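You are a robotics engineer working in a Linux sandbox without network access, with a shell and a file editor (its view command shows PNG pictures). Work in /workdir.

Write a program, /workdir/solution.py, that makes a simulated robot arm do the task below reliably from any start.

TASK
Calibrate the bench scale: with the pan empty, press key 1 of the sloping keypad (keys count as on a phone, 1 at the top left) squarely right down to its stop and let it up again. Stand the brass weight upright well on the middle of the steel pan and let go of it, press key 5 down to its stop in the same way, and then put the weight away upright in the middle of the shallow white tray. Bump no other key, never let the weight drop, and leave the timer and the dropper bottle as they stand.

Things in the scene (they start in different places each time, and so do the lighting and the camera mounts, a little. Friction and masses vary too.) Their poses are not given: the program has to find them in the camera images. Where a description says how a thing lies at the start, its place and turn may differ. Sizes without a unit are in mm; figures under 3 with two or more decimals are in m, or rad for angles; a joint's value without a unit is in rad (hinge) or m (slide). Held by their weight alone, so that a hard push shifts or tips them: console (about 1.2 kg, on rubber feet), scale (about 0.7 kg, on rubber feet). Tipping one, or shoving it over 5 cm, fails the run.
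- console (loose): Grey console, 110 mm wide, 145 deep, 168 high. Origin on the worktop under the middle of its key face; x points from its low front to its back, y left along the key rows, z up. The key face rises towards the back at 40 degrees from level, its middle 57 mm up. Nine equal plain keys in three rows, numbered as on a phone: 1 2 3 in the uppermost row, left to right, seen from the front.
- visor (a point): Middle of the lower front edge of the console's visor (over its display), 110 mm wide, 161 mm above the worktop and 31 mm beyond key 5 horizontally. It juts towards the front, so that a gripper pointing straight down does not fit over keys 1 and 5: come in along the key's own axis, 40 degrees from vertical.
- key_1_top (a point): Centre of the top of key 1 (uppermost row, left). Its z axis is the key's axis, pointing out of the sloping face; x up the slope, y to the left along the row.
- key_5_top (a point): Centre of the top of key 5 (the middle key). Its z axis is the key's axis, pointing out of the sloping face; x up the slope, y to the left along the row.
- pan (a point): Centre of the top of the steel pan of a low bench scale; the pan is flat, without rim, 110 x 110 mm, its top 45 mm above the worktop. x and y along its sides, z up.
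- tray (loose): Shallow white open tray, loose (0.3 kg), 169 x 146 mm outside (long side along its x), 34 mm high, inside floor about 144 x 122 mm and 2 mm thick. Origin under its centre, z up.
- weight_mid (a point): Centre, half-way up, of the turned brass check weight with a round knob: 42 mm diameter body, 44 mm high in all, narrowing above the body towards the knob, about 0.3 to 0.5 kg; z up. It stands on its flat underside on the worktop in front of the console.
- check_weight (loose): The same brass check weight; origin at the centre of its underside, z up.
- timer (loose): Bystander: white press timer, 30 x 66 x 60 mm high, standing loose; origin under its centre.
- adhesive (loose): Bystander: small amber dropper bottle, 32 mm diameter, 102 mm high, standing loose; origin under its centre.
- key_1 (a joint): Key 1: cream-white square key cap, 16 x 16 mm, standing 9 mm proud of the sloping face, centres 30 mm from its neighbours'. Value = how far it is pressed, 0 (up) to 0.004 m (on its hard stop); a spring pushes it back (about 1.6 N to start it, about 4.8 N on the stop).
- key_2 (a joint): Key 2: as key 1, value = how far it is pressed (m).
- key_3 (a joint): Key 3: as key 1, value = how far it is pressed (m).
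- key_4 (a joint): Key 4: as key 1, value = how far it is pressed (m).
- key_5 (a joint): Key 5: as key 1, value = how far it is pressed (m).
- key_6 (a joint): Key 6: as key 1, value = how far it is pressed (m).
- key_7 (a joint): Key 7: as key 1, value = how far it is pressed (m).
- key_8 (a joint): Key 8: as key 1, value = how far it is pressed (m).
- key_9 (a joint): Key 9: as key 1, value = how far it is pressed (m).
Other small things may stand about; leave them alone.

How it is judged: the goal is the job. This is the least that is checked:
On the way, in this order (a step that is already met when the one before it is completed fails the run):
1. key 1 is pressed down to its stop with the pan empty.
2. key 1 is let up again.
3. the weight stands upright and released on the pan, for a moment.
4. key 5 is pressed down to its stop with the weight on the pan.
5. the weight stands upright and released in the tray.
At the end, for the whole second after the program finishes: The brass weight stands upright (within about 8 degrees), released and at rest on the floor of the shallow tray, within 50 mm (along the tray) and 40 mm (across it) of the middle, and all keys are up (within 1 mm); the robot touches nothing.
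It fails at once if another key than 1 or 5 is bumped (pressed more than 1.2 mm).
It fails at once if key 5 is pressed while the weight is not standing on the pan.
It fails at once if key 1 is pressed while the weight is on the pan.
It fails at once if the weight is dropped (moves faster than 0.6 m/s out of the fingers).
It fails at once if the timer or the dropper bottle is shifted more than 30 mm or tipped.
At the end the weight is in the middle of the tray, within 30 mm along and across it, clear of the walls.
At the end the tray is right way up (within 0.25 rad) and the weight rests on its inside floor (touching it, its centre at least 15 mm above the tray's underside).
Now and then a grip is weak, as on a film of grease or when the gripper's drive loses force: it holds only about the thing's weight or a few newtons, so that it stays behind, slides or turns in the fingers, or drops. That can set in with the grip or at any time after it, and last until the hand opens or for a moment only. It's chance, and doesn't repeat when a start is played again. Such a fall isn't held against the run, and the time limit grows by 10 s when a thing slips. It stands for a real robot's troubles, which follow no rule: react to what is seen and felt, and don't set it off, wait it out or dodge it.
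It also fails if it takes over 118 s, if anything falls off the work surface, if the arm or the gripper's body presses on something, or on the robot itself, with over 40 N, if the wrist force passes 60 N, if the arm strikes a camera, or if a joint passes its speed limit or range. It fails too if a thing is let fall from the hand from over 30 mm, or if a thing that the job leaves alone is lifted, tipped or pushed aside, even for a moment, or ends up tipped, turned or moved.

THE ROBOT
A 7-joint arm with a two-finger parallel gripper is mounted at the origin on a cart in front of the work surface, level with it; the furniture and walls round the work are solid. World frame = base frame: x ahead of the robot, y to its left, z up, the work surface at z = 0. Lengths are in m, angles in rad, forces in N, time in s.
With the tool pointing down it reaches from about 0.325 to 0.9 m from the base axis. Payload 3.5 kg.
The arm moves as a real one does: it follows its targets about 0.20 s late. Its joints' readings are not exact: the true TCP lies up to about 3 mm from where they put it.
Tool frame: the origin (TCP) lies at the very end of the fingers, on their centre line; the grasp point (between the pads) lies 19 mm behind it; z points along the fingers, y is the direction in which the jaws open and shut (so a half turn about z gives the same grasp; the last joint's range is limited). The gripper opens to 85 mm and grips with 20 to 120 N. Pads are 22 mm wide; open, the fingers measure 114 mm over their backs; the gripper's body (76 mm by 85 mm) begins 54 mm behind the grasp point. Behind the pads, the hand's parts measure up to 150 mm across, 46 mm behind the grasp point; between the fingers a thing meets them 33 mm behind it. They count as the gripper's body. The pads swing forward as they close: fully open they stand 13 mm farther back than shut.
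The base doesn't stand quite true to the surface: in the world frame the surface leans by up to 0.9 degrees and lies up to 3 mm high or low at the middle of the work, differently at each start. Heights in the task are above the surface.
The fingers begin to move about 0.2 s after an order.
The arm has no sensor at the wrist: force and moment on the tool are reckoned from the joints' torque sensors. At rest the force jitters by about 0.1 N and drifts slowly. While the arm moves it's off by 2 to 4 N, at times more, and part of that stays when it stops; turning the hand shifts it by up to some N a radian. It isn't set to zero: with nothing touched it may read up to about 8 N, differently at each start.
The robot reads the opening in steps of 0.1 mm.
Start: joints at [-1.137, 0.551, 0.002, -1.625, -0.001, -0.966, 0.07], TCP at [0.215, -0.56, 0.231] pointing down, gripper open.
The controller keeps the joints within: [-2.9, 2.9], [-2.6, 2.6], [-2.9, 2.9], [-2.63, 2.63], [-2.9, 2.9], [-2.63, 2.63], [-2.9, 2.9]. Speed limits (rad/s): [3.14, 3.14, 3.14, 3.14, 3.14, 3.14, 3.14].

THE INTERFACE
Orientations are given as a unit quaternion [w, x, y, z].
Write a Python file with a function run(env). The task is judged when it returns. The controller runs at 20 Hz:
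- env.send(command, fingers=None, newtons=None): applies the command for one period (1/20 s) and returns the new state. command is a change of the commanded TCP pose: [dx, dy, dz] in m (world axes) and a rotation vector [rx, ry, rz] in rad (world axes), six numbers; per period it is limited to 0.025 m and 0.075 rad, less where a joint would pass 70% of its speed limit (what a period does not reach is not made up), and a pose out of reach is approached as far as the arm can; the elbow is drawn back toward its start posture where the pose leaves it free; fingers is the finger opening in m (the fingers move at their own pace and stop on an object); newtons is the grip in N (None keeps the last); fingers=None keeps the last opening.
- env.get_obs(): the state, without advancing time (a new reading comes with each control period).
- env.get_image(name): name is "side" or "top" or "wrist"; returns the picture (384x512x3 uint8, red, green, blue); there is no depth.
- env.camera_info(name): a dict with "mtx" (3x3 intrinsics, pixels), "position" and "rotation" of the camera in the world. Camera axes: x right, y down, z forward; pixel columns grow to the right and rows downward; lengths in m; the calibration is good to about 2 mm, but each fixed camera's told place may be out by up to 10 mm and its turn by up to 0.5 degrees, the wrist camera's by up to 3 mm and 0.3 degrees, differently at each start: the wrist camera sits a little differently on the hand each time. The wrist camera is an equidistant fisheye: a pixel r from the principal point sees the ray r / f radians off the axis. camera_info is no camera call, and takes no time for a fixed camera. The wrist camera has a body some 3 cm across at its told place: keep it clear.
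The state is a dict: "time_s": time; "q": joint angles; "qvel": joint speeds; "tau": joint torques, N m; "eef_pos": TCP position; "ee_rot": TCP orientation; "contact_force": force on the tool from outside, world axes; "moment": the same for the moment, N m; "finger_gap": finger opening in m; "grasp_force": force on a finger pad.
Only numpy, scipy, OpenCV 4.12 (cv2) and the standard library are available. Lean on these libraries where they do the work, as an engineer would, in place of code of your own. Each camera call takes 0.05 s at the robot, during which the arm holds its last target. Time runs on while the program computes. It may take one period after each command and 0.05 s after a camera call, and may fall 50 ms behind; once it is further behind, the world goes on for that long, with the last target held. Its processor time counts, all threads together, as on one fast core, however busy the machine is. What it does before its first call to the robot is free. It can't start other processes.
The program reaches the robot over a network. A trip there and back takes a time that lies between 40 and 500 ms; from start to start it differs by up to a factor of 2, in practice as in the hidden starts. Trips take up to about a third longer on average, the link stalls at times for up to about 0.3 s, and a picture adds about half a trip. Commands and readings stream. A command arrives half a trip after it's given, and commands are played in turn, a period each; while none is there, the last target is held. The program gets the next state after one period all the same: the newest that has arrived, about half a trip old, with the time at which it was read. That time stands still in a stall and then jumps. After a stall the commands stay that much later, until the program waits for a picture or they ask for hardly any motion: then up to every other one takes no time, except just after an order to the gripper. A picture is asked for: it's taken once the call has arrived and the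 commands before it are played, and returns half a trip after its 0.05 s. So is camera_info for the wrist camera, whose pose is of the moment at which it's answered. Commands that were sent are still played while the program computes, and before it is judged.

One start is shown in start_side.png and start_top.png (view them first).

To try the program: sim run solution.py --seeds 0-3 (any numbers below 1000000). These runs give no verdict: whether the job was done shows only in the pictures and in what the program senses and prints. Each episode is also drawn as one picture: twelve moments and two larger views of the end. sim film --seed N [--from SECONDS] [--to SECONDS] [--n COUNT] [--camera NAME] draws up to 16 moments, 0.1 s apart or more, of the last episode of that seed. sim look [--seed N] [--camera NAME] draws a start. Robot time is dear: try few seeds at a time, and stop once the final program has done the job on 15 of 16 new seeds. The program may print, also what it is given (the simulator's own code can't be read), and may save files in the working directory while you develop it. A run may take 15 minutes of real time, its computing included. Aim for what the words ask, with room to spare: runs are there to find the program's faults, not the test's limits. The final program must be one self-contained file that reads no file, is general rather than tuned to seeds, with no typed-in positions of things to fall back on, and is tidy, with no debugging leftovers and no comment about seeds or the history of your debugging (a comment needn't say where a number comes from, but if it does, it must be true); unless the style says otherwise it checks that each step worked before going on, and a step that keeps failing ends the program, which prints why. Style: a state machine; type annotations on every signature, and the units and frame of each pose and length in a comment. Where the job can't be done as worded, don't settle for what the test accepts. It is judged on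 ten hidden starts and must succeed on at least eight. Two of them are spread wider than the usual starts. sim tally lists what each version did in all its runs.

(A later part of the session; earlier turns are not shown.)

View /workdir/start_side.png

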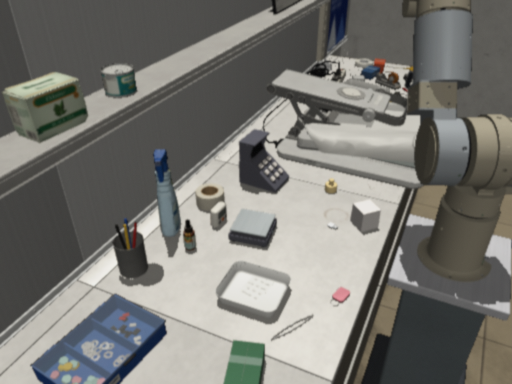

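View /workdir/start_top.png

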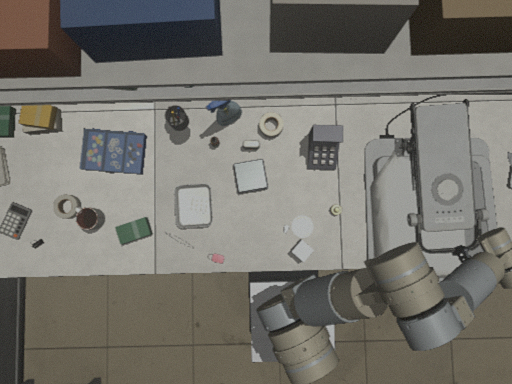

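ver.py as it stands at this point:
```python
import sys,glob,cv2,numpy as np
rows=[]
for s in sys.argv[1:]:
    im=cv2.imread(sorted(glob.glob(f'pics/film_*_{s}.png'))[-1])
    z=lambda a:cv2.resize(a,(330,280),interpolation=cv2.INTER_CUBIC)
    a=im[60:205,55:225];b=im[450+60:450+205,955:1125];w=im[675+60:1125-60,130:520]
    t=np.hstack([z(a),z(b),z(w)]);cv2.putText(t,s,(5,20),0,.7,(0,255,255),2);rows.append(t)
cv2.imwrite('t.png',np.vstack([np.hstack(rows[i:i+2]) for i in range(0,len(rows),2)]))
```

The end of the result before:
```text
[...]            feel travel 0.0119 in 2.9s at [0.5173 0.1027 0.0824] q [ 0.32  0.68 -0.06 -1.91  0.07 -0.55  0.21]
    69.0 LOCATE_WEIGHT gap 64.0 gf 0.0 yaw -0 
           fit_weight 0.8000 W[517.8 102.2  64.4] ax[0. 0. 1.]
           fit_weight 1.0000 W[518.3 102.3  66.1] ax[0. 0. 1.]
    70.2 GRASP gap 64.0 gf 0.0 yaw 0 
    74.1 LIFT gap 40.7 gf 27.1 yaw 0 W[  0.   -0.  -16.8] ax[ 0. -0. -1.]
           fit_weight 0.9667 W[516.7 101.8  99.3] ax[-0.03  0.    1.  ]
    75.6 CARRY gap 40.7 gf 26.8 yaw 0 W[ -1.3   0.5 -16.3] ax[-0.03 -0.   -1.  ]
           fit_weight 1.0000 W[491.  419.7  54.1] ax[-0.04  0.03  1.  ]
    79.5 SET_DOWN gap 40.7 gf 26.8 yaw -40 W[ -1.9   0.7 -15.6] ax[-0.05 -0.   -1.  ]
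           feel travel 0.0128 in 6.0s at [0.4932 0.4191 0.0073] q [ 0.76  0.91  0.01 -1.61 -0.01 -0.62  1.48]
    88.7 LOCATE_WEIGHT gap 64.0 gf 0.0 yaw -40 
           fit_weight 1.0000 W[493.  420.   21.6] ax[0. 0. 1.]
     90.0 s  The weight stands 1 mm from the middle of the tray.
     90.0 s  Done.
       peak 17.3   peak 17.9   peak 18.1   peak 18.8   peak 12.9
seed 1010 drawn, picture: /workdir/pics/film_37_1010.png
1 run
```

```bash
cd /workdir; md5sum solution.py; awk 'length>120{print FILENAME": "FNR}' solution.py; for r in 2000-2003 2004-2007; do sim run solution.py --seeds $r | grep -v 'drawn\|printed'; done; python3 ver.py $(seq 2000 2007)
```

View /workdir/t.png

```text
190777640cc423a0f7ee0ec14aa0cab4  solution.py
seed 2000: ran (82.07 s, 0.45 s of it while the program computed)
  peaks (forces smoothed over 0.04 s; joint_speed as a share of its limit): {'wrist_N': 24.04, 'joint_speed': 0.4}
     23.3 s  Key 1 met its stop 5.0 mm below its top as seen, and is up again.
     45.4 s  The weight stands 1 mm from the middle of the pan.
     58.1 s  Key 5 met its stop 4.4 mm below its top as seen, and is up again.
     80.2 s  The weight stands 1 mm from the middle of the tray.
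     80.2 s  Done.
seed 2001: ran (83.99 s, 0.43 s of it while the program computed)
  peaks (forces smoothed over 0.04 s; joint_speed as a share of its limit): {'wrist_N': 20.24, 'joint_speed': 0.52}
     21.7 s  Key 1 met its stop 5.3 mm below its top as seen, and is up again.
     48.1 s  The weight stands 0 mm from the middle of the pan.
     60.3 s  Key 5 met its stop 4.4 mm below its top as seen, and is up again.
     82.3 s  The weight stands 1 mm from the middle of the tray.
     82.3 s  Done.
seed 2002: ran (85.36 s, 0.45 s of it while the program computed)
  peaks (forces smoothed over 0.04 s; joint_speed as a share of its limit): {'wrist_N': 25.54, 'joint_speed': 0.36}
     22.1 s  Key 1 met its stop 4.7 mm below its top as seen, and is up again.
     46.7 s  The weight stands 1 mm from the middle of the pan.
     59.0 s  Key 5 met its stop 4.3 mm below its top as seen, and is up again.
     83.6 s  The weight stands 1 mm from the middle of the tray.
     83.6 s  Done.
seed 2003: ran (92.87 s, 0.42 s of it while the program computed)
  peaks (forces smoothed over 0.04 s; joint_speed as a share of its limit): {'wrist_N': 17.26, 'joint_speed': 0.47}
     22.8 s  Key 1 met its stop 1.6 mm below its top as seen, and is up again.
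     52.8 s  The weight stands 1 mm from the middle of the pan.
     64.8 s  Key 5 met its stop 1.6 mm below its top as seen, and is up again.
     90.9 s  The weight stands 2 mm from the middle of the tray.
     90.9 s  Done.
4 run
seed 2004: ran (83.73 s, 0.45 s of it while the program computed)
  peaks (forces smoothed over 0.04 s; joint_speed as a share of its limit): {'wrist_N': 18.08, 'joint_speed': 0.4}
     22.2 s  Key 1 met its stop 2.1 mm below its top as seen, and is up again.
     45.6 s  The weight stands 1 mm from the middle of the pan.
     57.0 s  Key 5 met its stop 1.8 mm below its top as seen, and is up again.
     81.9 s  The weight stands 1 mm from the middle of the tray.
     81.9 s  Done.
seed 2005: ran (83.14 s, 0.42 s of it while the program computed)
  peaks (forces smoothed over 0.04 s; joint_speed as a share of its limit): {'wrist_N': 17.45, 'joint_speed': 0.39}
     22.9 s  Key 1 met its stop 3.0 mm below its top as seen, and is up again.
     46.2 s  The weight stands 1 mm from the middle of the pan.
     58.3 s  Key 5 met its stop 3.4 mm below its top as seen, and is up again.
     81.2 s  The weight stands 1 mm from the middle of the tray.
     81.2 s  Done.
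seed 2006: ran (81.01 s, 0.42 s of it while the program computed)
  peaks (forces smoothed over 0.04 s; joint_speed as a share of its limit): {'wrist_N': 16.03, 'joint_speed': 0.38}
     21.9 s  Key 1 met its stop 4.1 mm below its top as seen, and is up again.
     46.3 s  The weight stands 0 mm from the middle of the pan.
     57.2 s  Key 5 met its stop 4.1 mm below its top as seen, and is up again.
     79.3 s  The weight stands 1 mm from the middle of the tray.
     79.3 s  Done.
seed 2007: ran (74.25 s, 0.43 s of it while the program computed)
  peaks (forces smoothed over 0.04 s; joint_speed as a share of its limit): {'wrist_N': 16.06, 'joint_speed': 0.4}
     20.9 s  Key 1 met its stop 2.6 mm below its top as seen, and is up again.
     41.9 s  The weight stands 2 mm from the middle of the pan.
     51.6 s  Key 5 met its stop 3.0 mm below its top as seen, and is up again.
     72.5 s  The weight stands 1 mm from the middle of the tray.
     72.5 s  Done.
4 run
```

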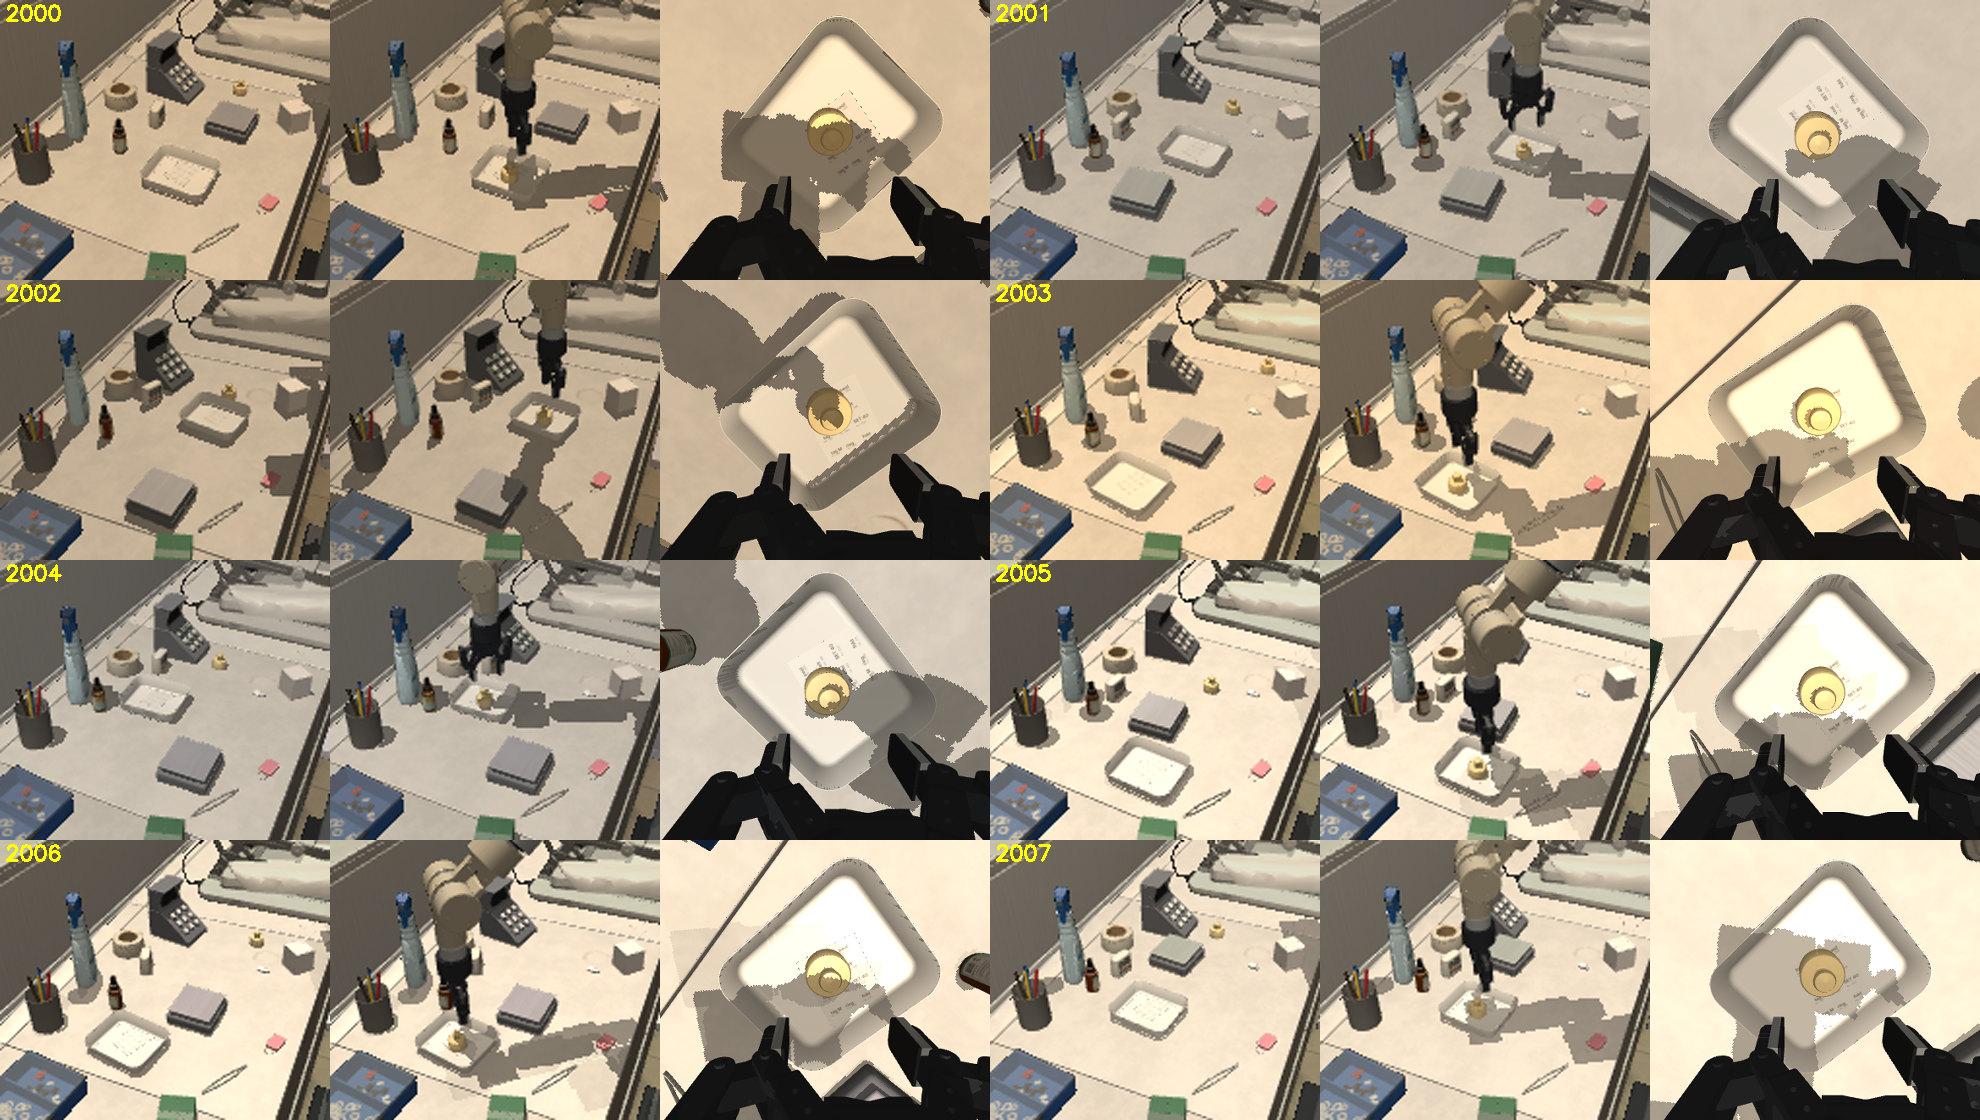

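```bash
cd /workdir; for r in 2008-2011 2012-2015; do sim run solution.py --seeds $r | grep -v 'drawn\|printed'; done; python3 ver.py $(seq 2008 2015); sim tally solution.py | tail -4; md5sum solution.py
```

View /workdir/t.png

```text
seed 2008: ran (86.79 s, 0.43 s of it while the program computed)
  peaks (forces smoothed over 0.04 s; joint_speed as a share of its limit): {'wrist_N': 21.76, 'joint_speed': 0.36}
     23.5 s  Key 1 met its stop 5.2 mm below its top as seen, and is up again.
     49.0 s  The weight stands 1 mm from the middle of the pan.
     62.3 s  Key 5 met its stop 4.7 mm below its top as seen, and is up again.
     85.0 s  The weight stands 1 mm from the middle of the tray.
     85.0 s  Done.
seed 2009: ran (95.92 s, 0.41 s of it while the program computed)
  peaks (forces smoothed over 0.04 s; joint_speed as a share of its limit): {'wrist_N': 21.87, 'joint_speed': 0.42}
     23.1 s  Key 1 met its stop 5.0 mm below its top as seen, and is up again.
     34.0 s  LIFT failed: the weight has slipped out of the fingers.
     58.0 s  The weight stands 0 mm from the middle of the pan.
     71.0 s  Key 5 met its stop 4.8 mm below its top as seen, and is up again.
     94.0 s  The weight stands 1 mm from the middle of the tray.
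     94.0 s  Done.
seed 2010: ran (79.48 s, 0.46 s of it while the program computed)
  peaks (forces smoothed over 0.04 s; joint_speed as a share of its limit): {'wrist_N': 16.12, 'joint_speed': 0.41}
     21.0 s  Key 1 met its stop 2.4 mm below its top as seen, and is up again.
     46.1 s  The weight stands 2 mm from the middle of the pan.
     56.6 s  Key 5 met its stop 2.3 mm below its top as seen, and is up again.
     77.7 s  The weight stands 1 mm from the middle of the tray.
     77.7 s  Done.
seed 2011: ran (76.97 s, 0.47 s of it while the program computed)
  peaks (forces smoothed over 0.04 s; joint_speed as a share of its limit): {'wrist_N': 24.13, 'joint_speed': 0.39}
     21.3 s  Key 1 met its stop 3.2 mm below its top as seen, and is up again.
     43.2 s  The weight stands 1 mm from the middle of the pan.
     54.1 s  Key 5 met its stop 3.0 mm below its top as seen, and is up again.
     75.1 s  The weight stands 1 mm from the middle of the tray.
     75.1 s  Done.
4 run
seed 2012: ran (83.72 s, 0.44 s of it while the program computed)
  peaks (forces smoothed over 0.04 s; joint_speed as a share of its limit): {'wrist_N': 21.81, 'joint_speed': 0.42}
     22.4 s  Key 1 met its stop 6.5 mm below its top as seen, and is up again.
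     47.1 s  The weight stands 1 mm from the middle of the pan.
     60.2 s  Key 5 met its stop 6.1 mm below its top as seen, and is up again.
     81.9 s  The weight stands 0 mm from the middle of the tray.
     81.9 s  Done.
seed 2013: ran (93.22 s, 0.45 s of it while the program computed)
  peaks (forces smoothed over 0.04 s; joint_speed as a share of its limit): {'wrist_N': 18.1, 'joint_speed': 0.54}
     22.0 s  Key 1 met its stop 3.3 mm below its top as seen, and is up again.
     32.4 s  LIFT failed: the weight has slipped out of the fingers.
     56.3 s  The weight stands 1 mm from the middle of the pan.
     68.1 s  Key 5 met its stop 2.9 mm below its top as seen, and is up again.
     91.5 s  The weight stands 1 mm from the middle of the tray.
     91.5 s  Done.
seed 2014: ran (80.93 s, 0.5 s of it while the program computed)
  peaks (forces smoothed over 0.04 s; joint_speed as a share of its limit): {'wrist_N': 16.57, 'joint_speed': 0.39}
     21.2 s  Key 1 met its stop 0.1 mm below its top as seen, and is up again.
     45.6 s  The weight stands 1 mm from the middle of the pan.
     55.7 s  Key 5 met its stop 0.6 mm below its top as seen, and is up again.
     79.2 s  The weight stands 1 mm from the middle of the tray.
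     79.2 s  Done.
seed 2015: ran (88.04 s, 0.47 s of it while the program computed)
  peaks (forces smoothed over 0.04 s; joint_speed as a share of its limit): {'wrist_N': 16.47, 'joint_speed': 0.53}
     24.4 s  Key 1 met its stop 6.5 mm below its top as seen, and is up again.
     46.2 s  The weight stands 0 mm from the middle of the pan.
     59.8 s  Key 5 met its stop 5.5 mm below its top as seen, and is up again.
     86.2 s  The weight stands 1 mm from the middle of the tray.
     86.2 s  Done.
4 run
version 14, solution.py: 16 runs, on seeds 1000-1015; peak wrist force 60 N, highest fall 0 mm, largest shift of a thing to be left alone 0 mm
version 15, dev.py: 1 runs, on seeds 1010; peak wrist force 18 N, highest fall 14 mm, largest shift of a thing to be left alone 0 mm
version 16, dev.py: 1 runs, on seeds 1010; peak wrist force 18 N, highest fall 14 mm, largest shift of a thing to be left alone 0 mm
version 17, solution.py as it stands: 16 runs, on seeds 2000-2015; peak wrist force 26 N, highest fall 0 mm, largest shift of a thing to be left alone 0 mm
190777640cc423a0f7ee0ec14aa0cab4  solution.py
```

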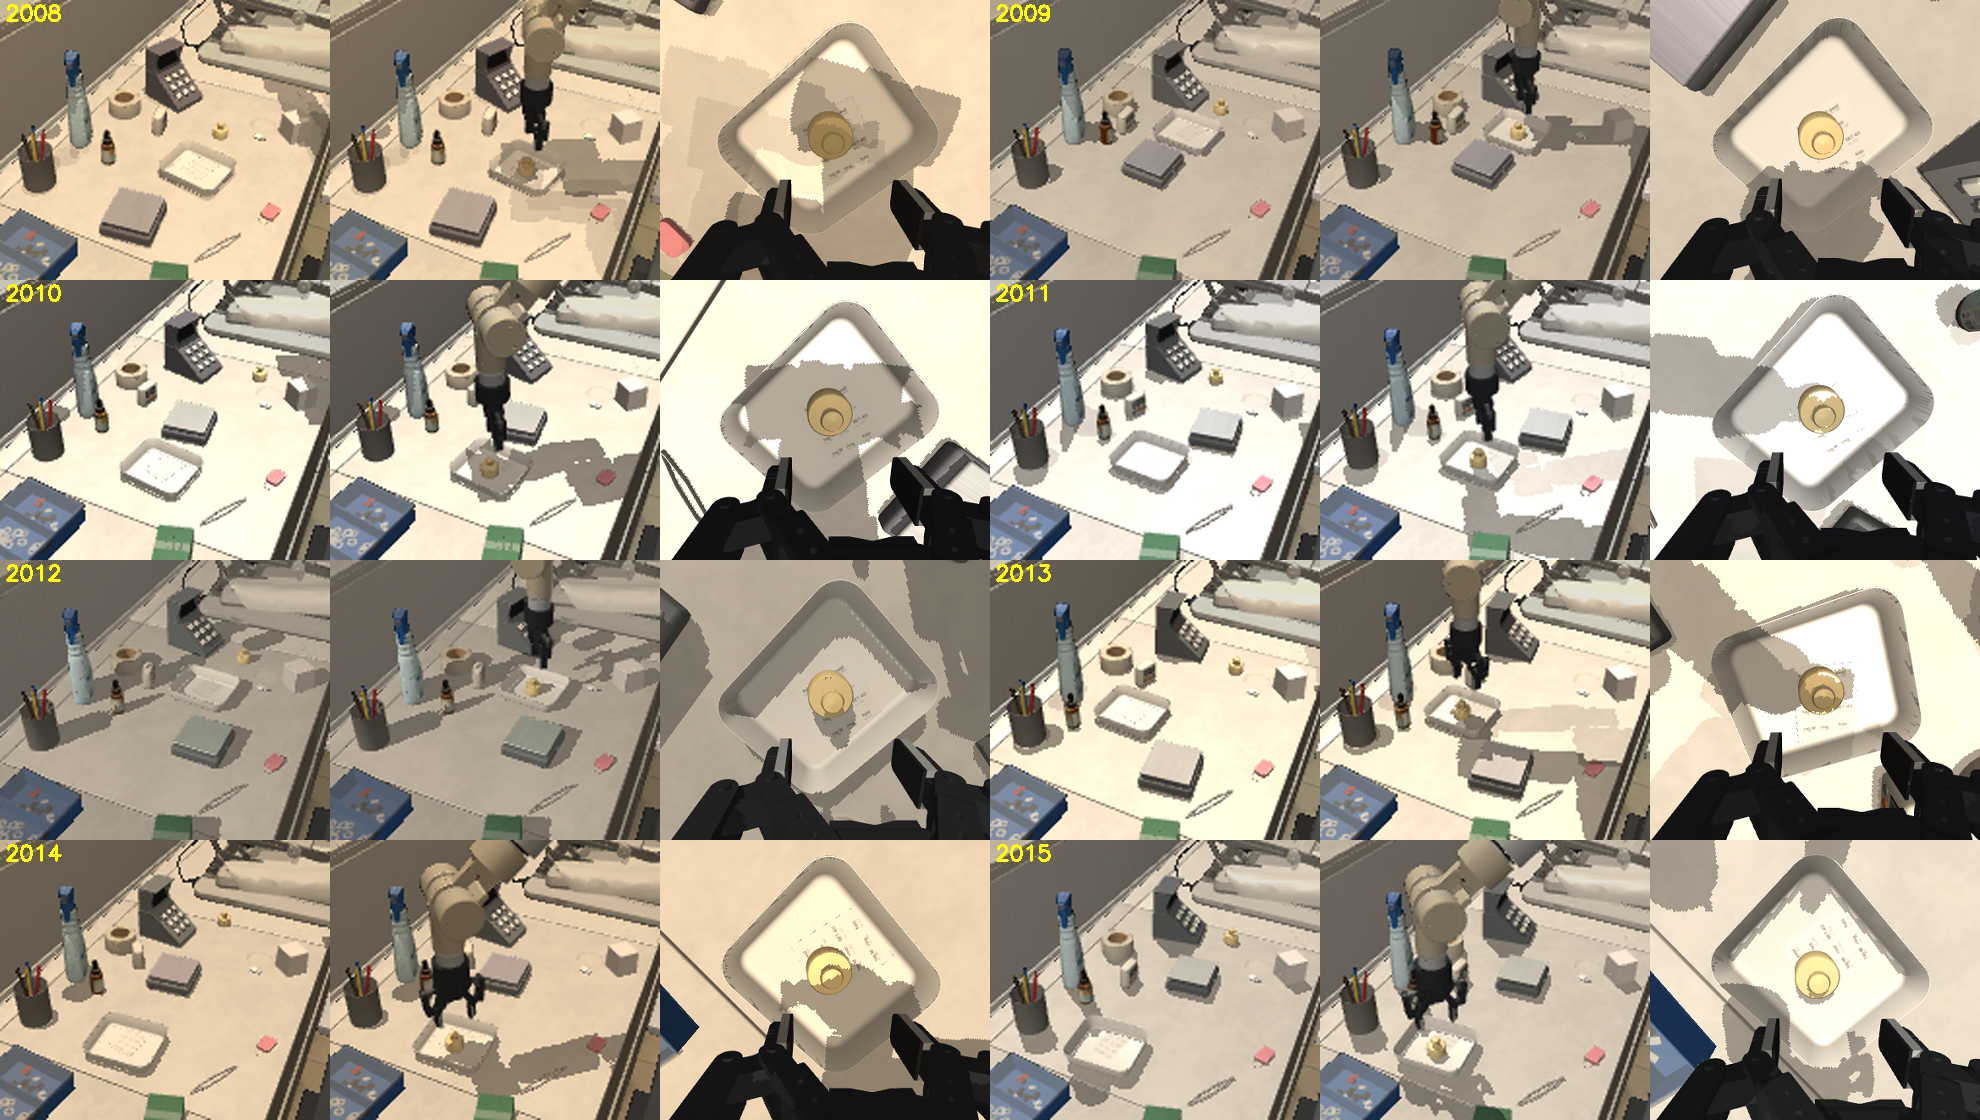

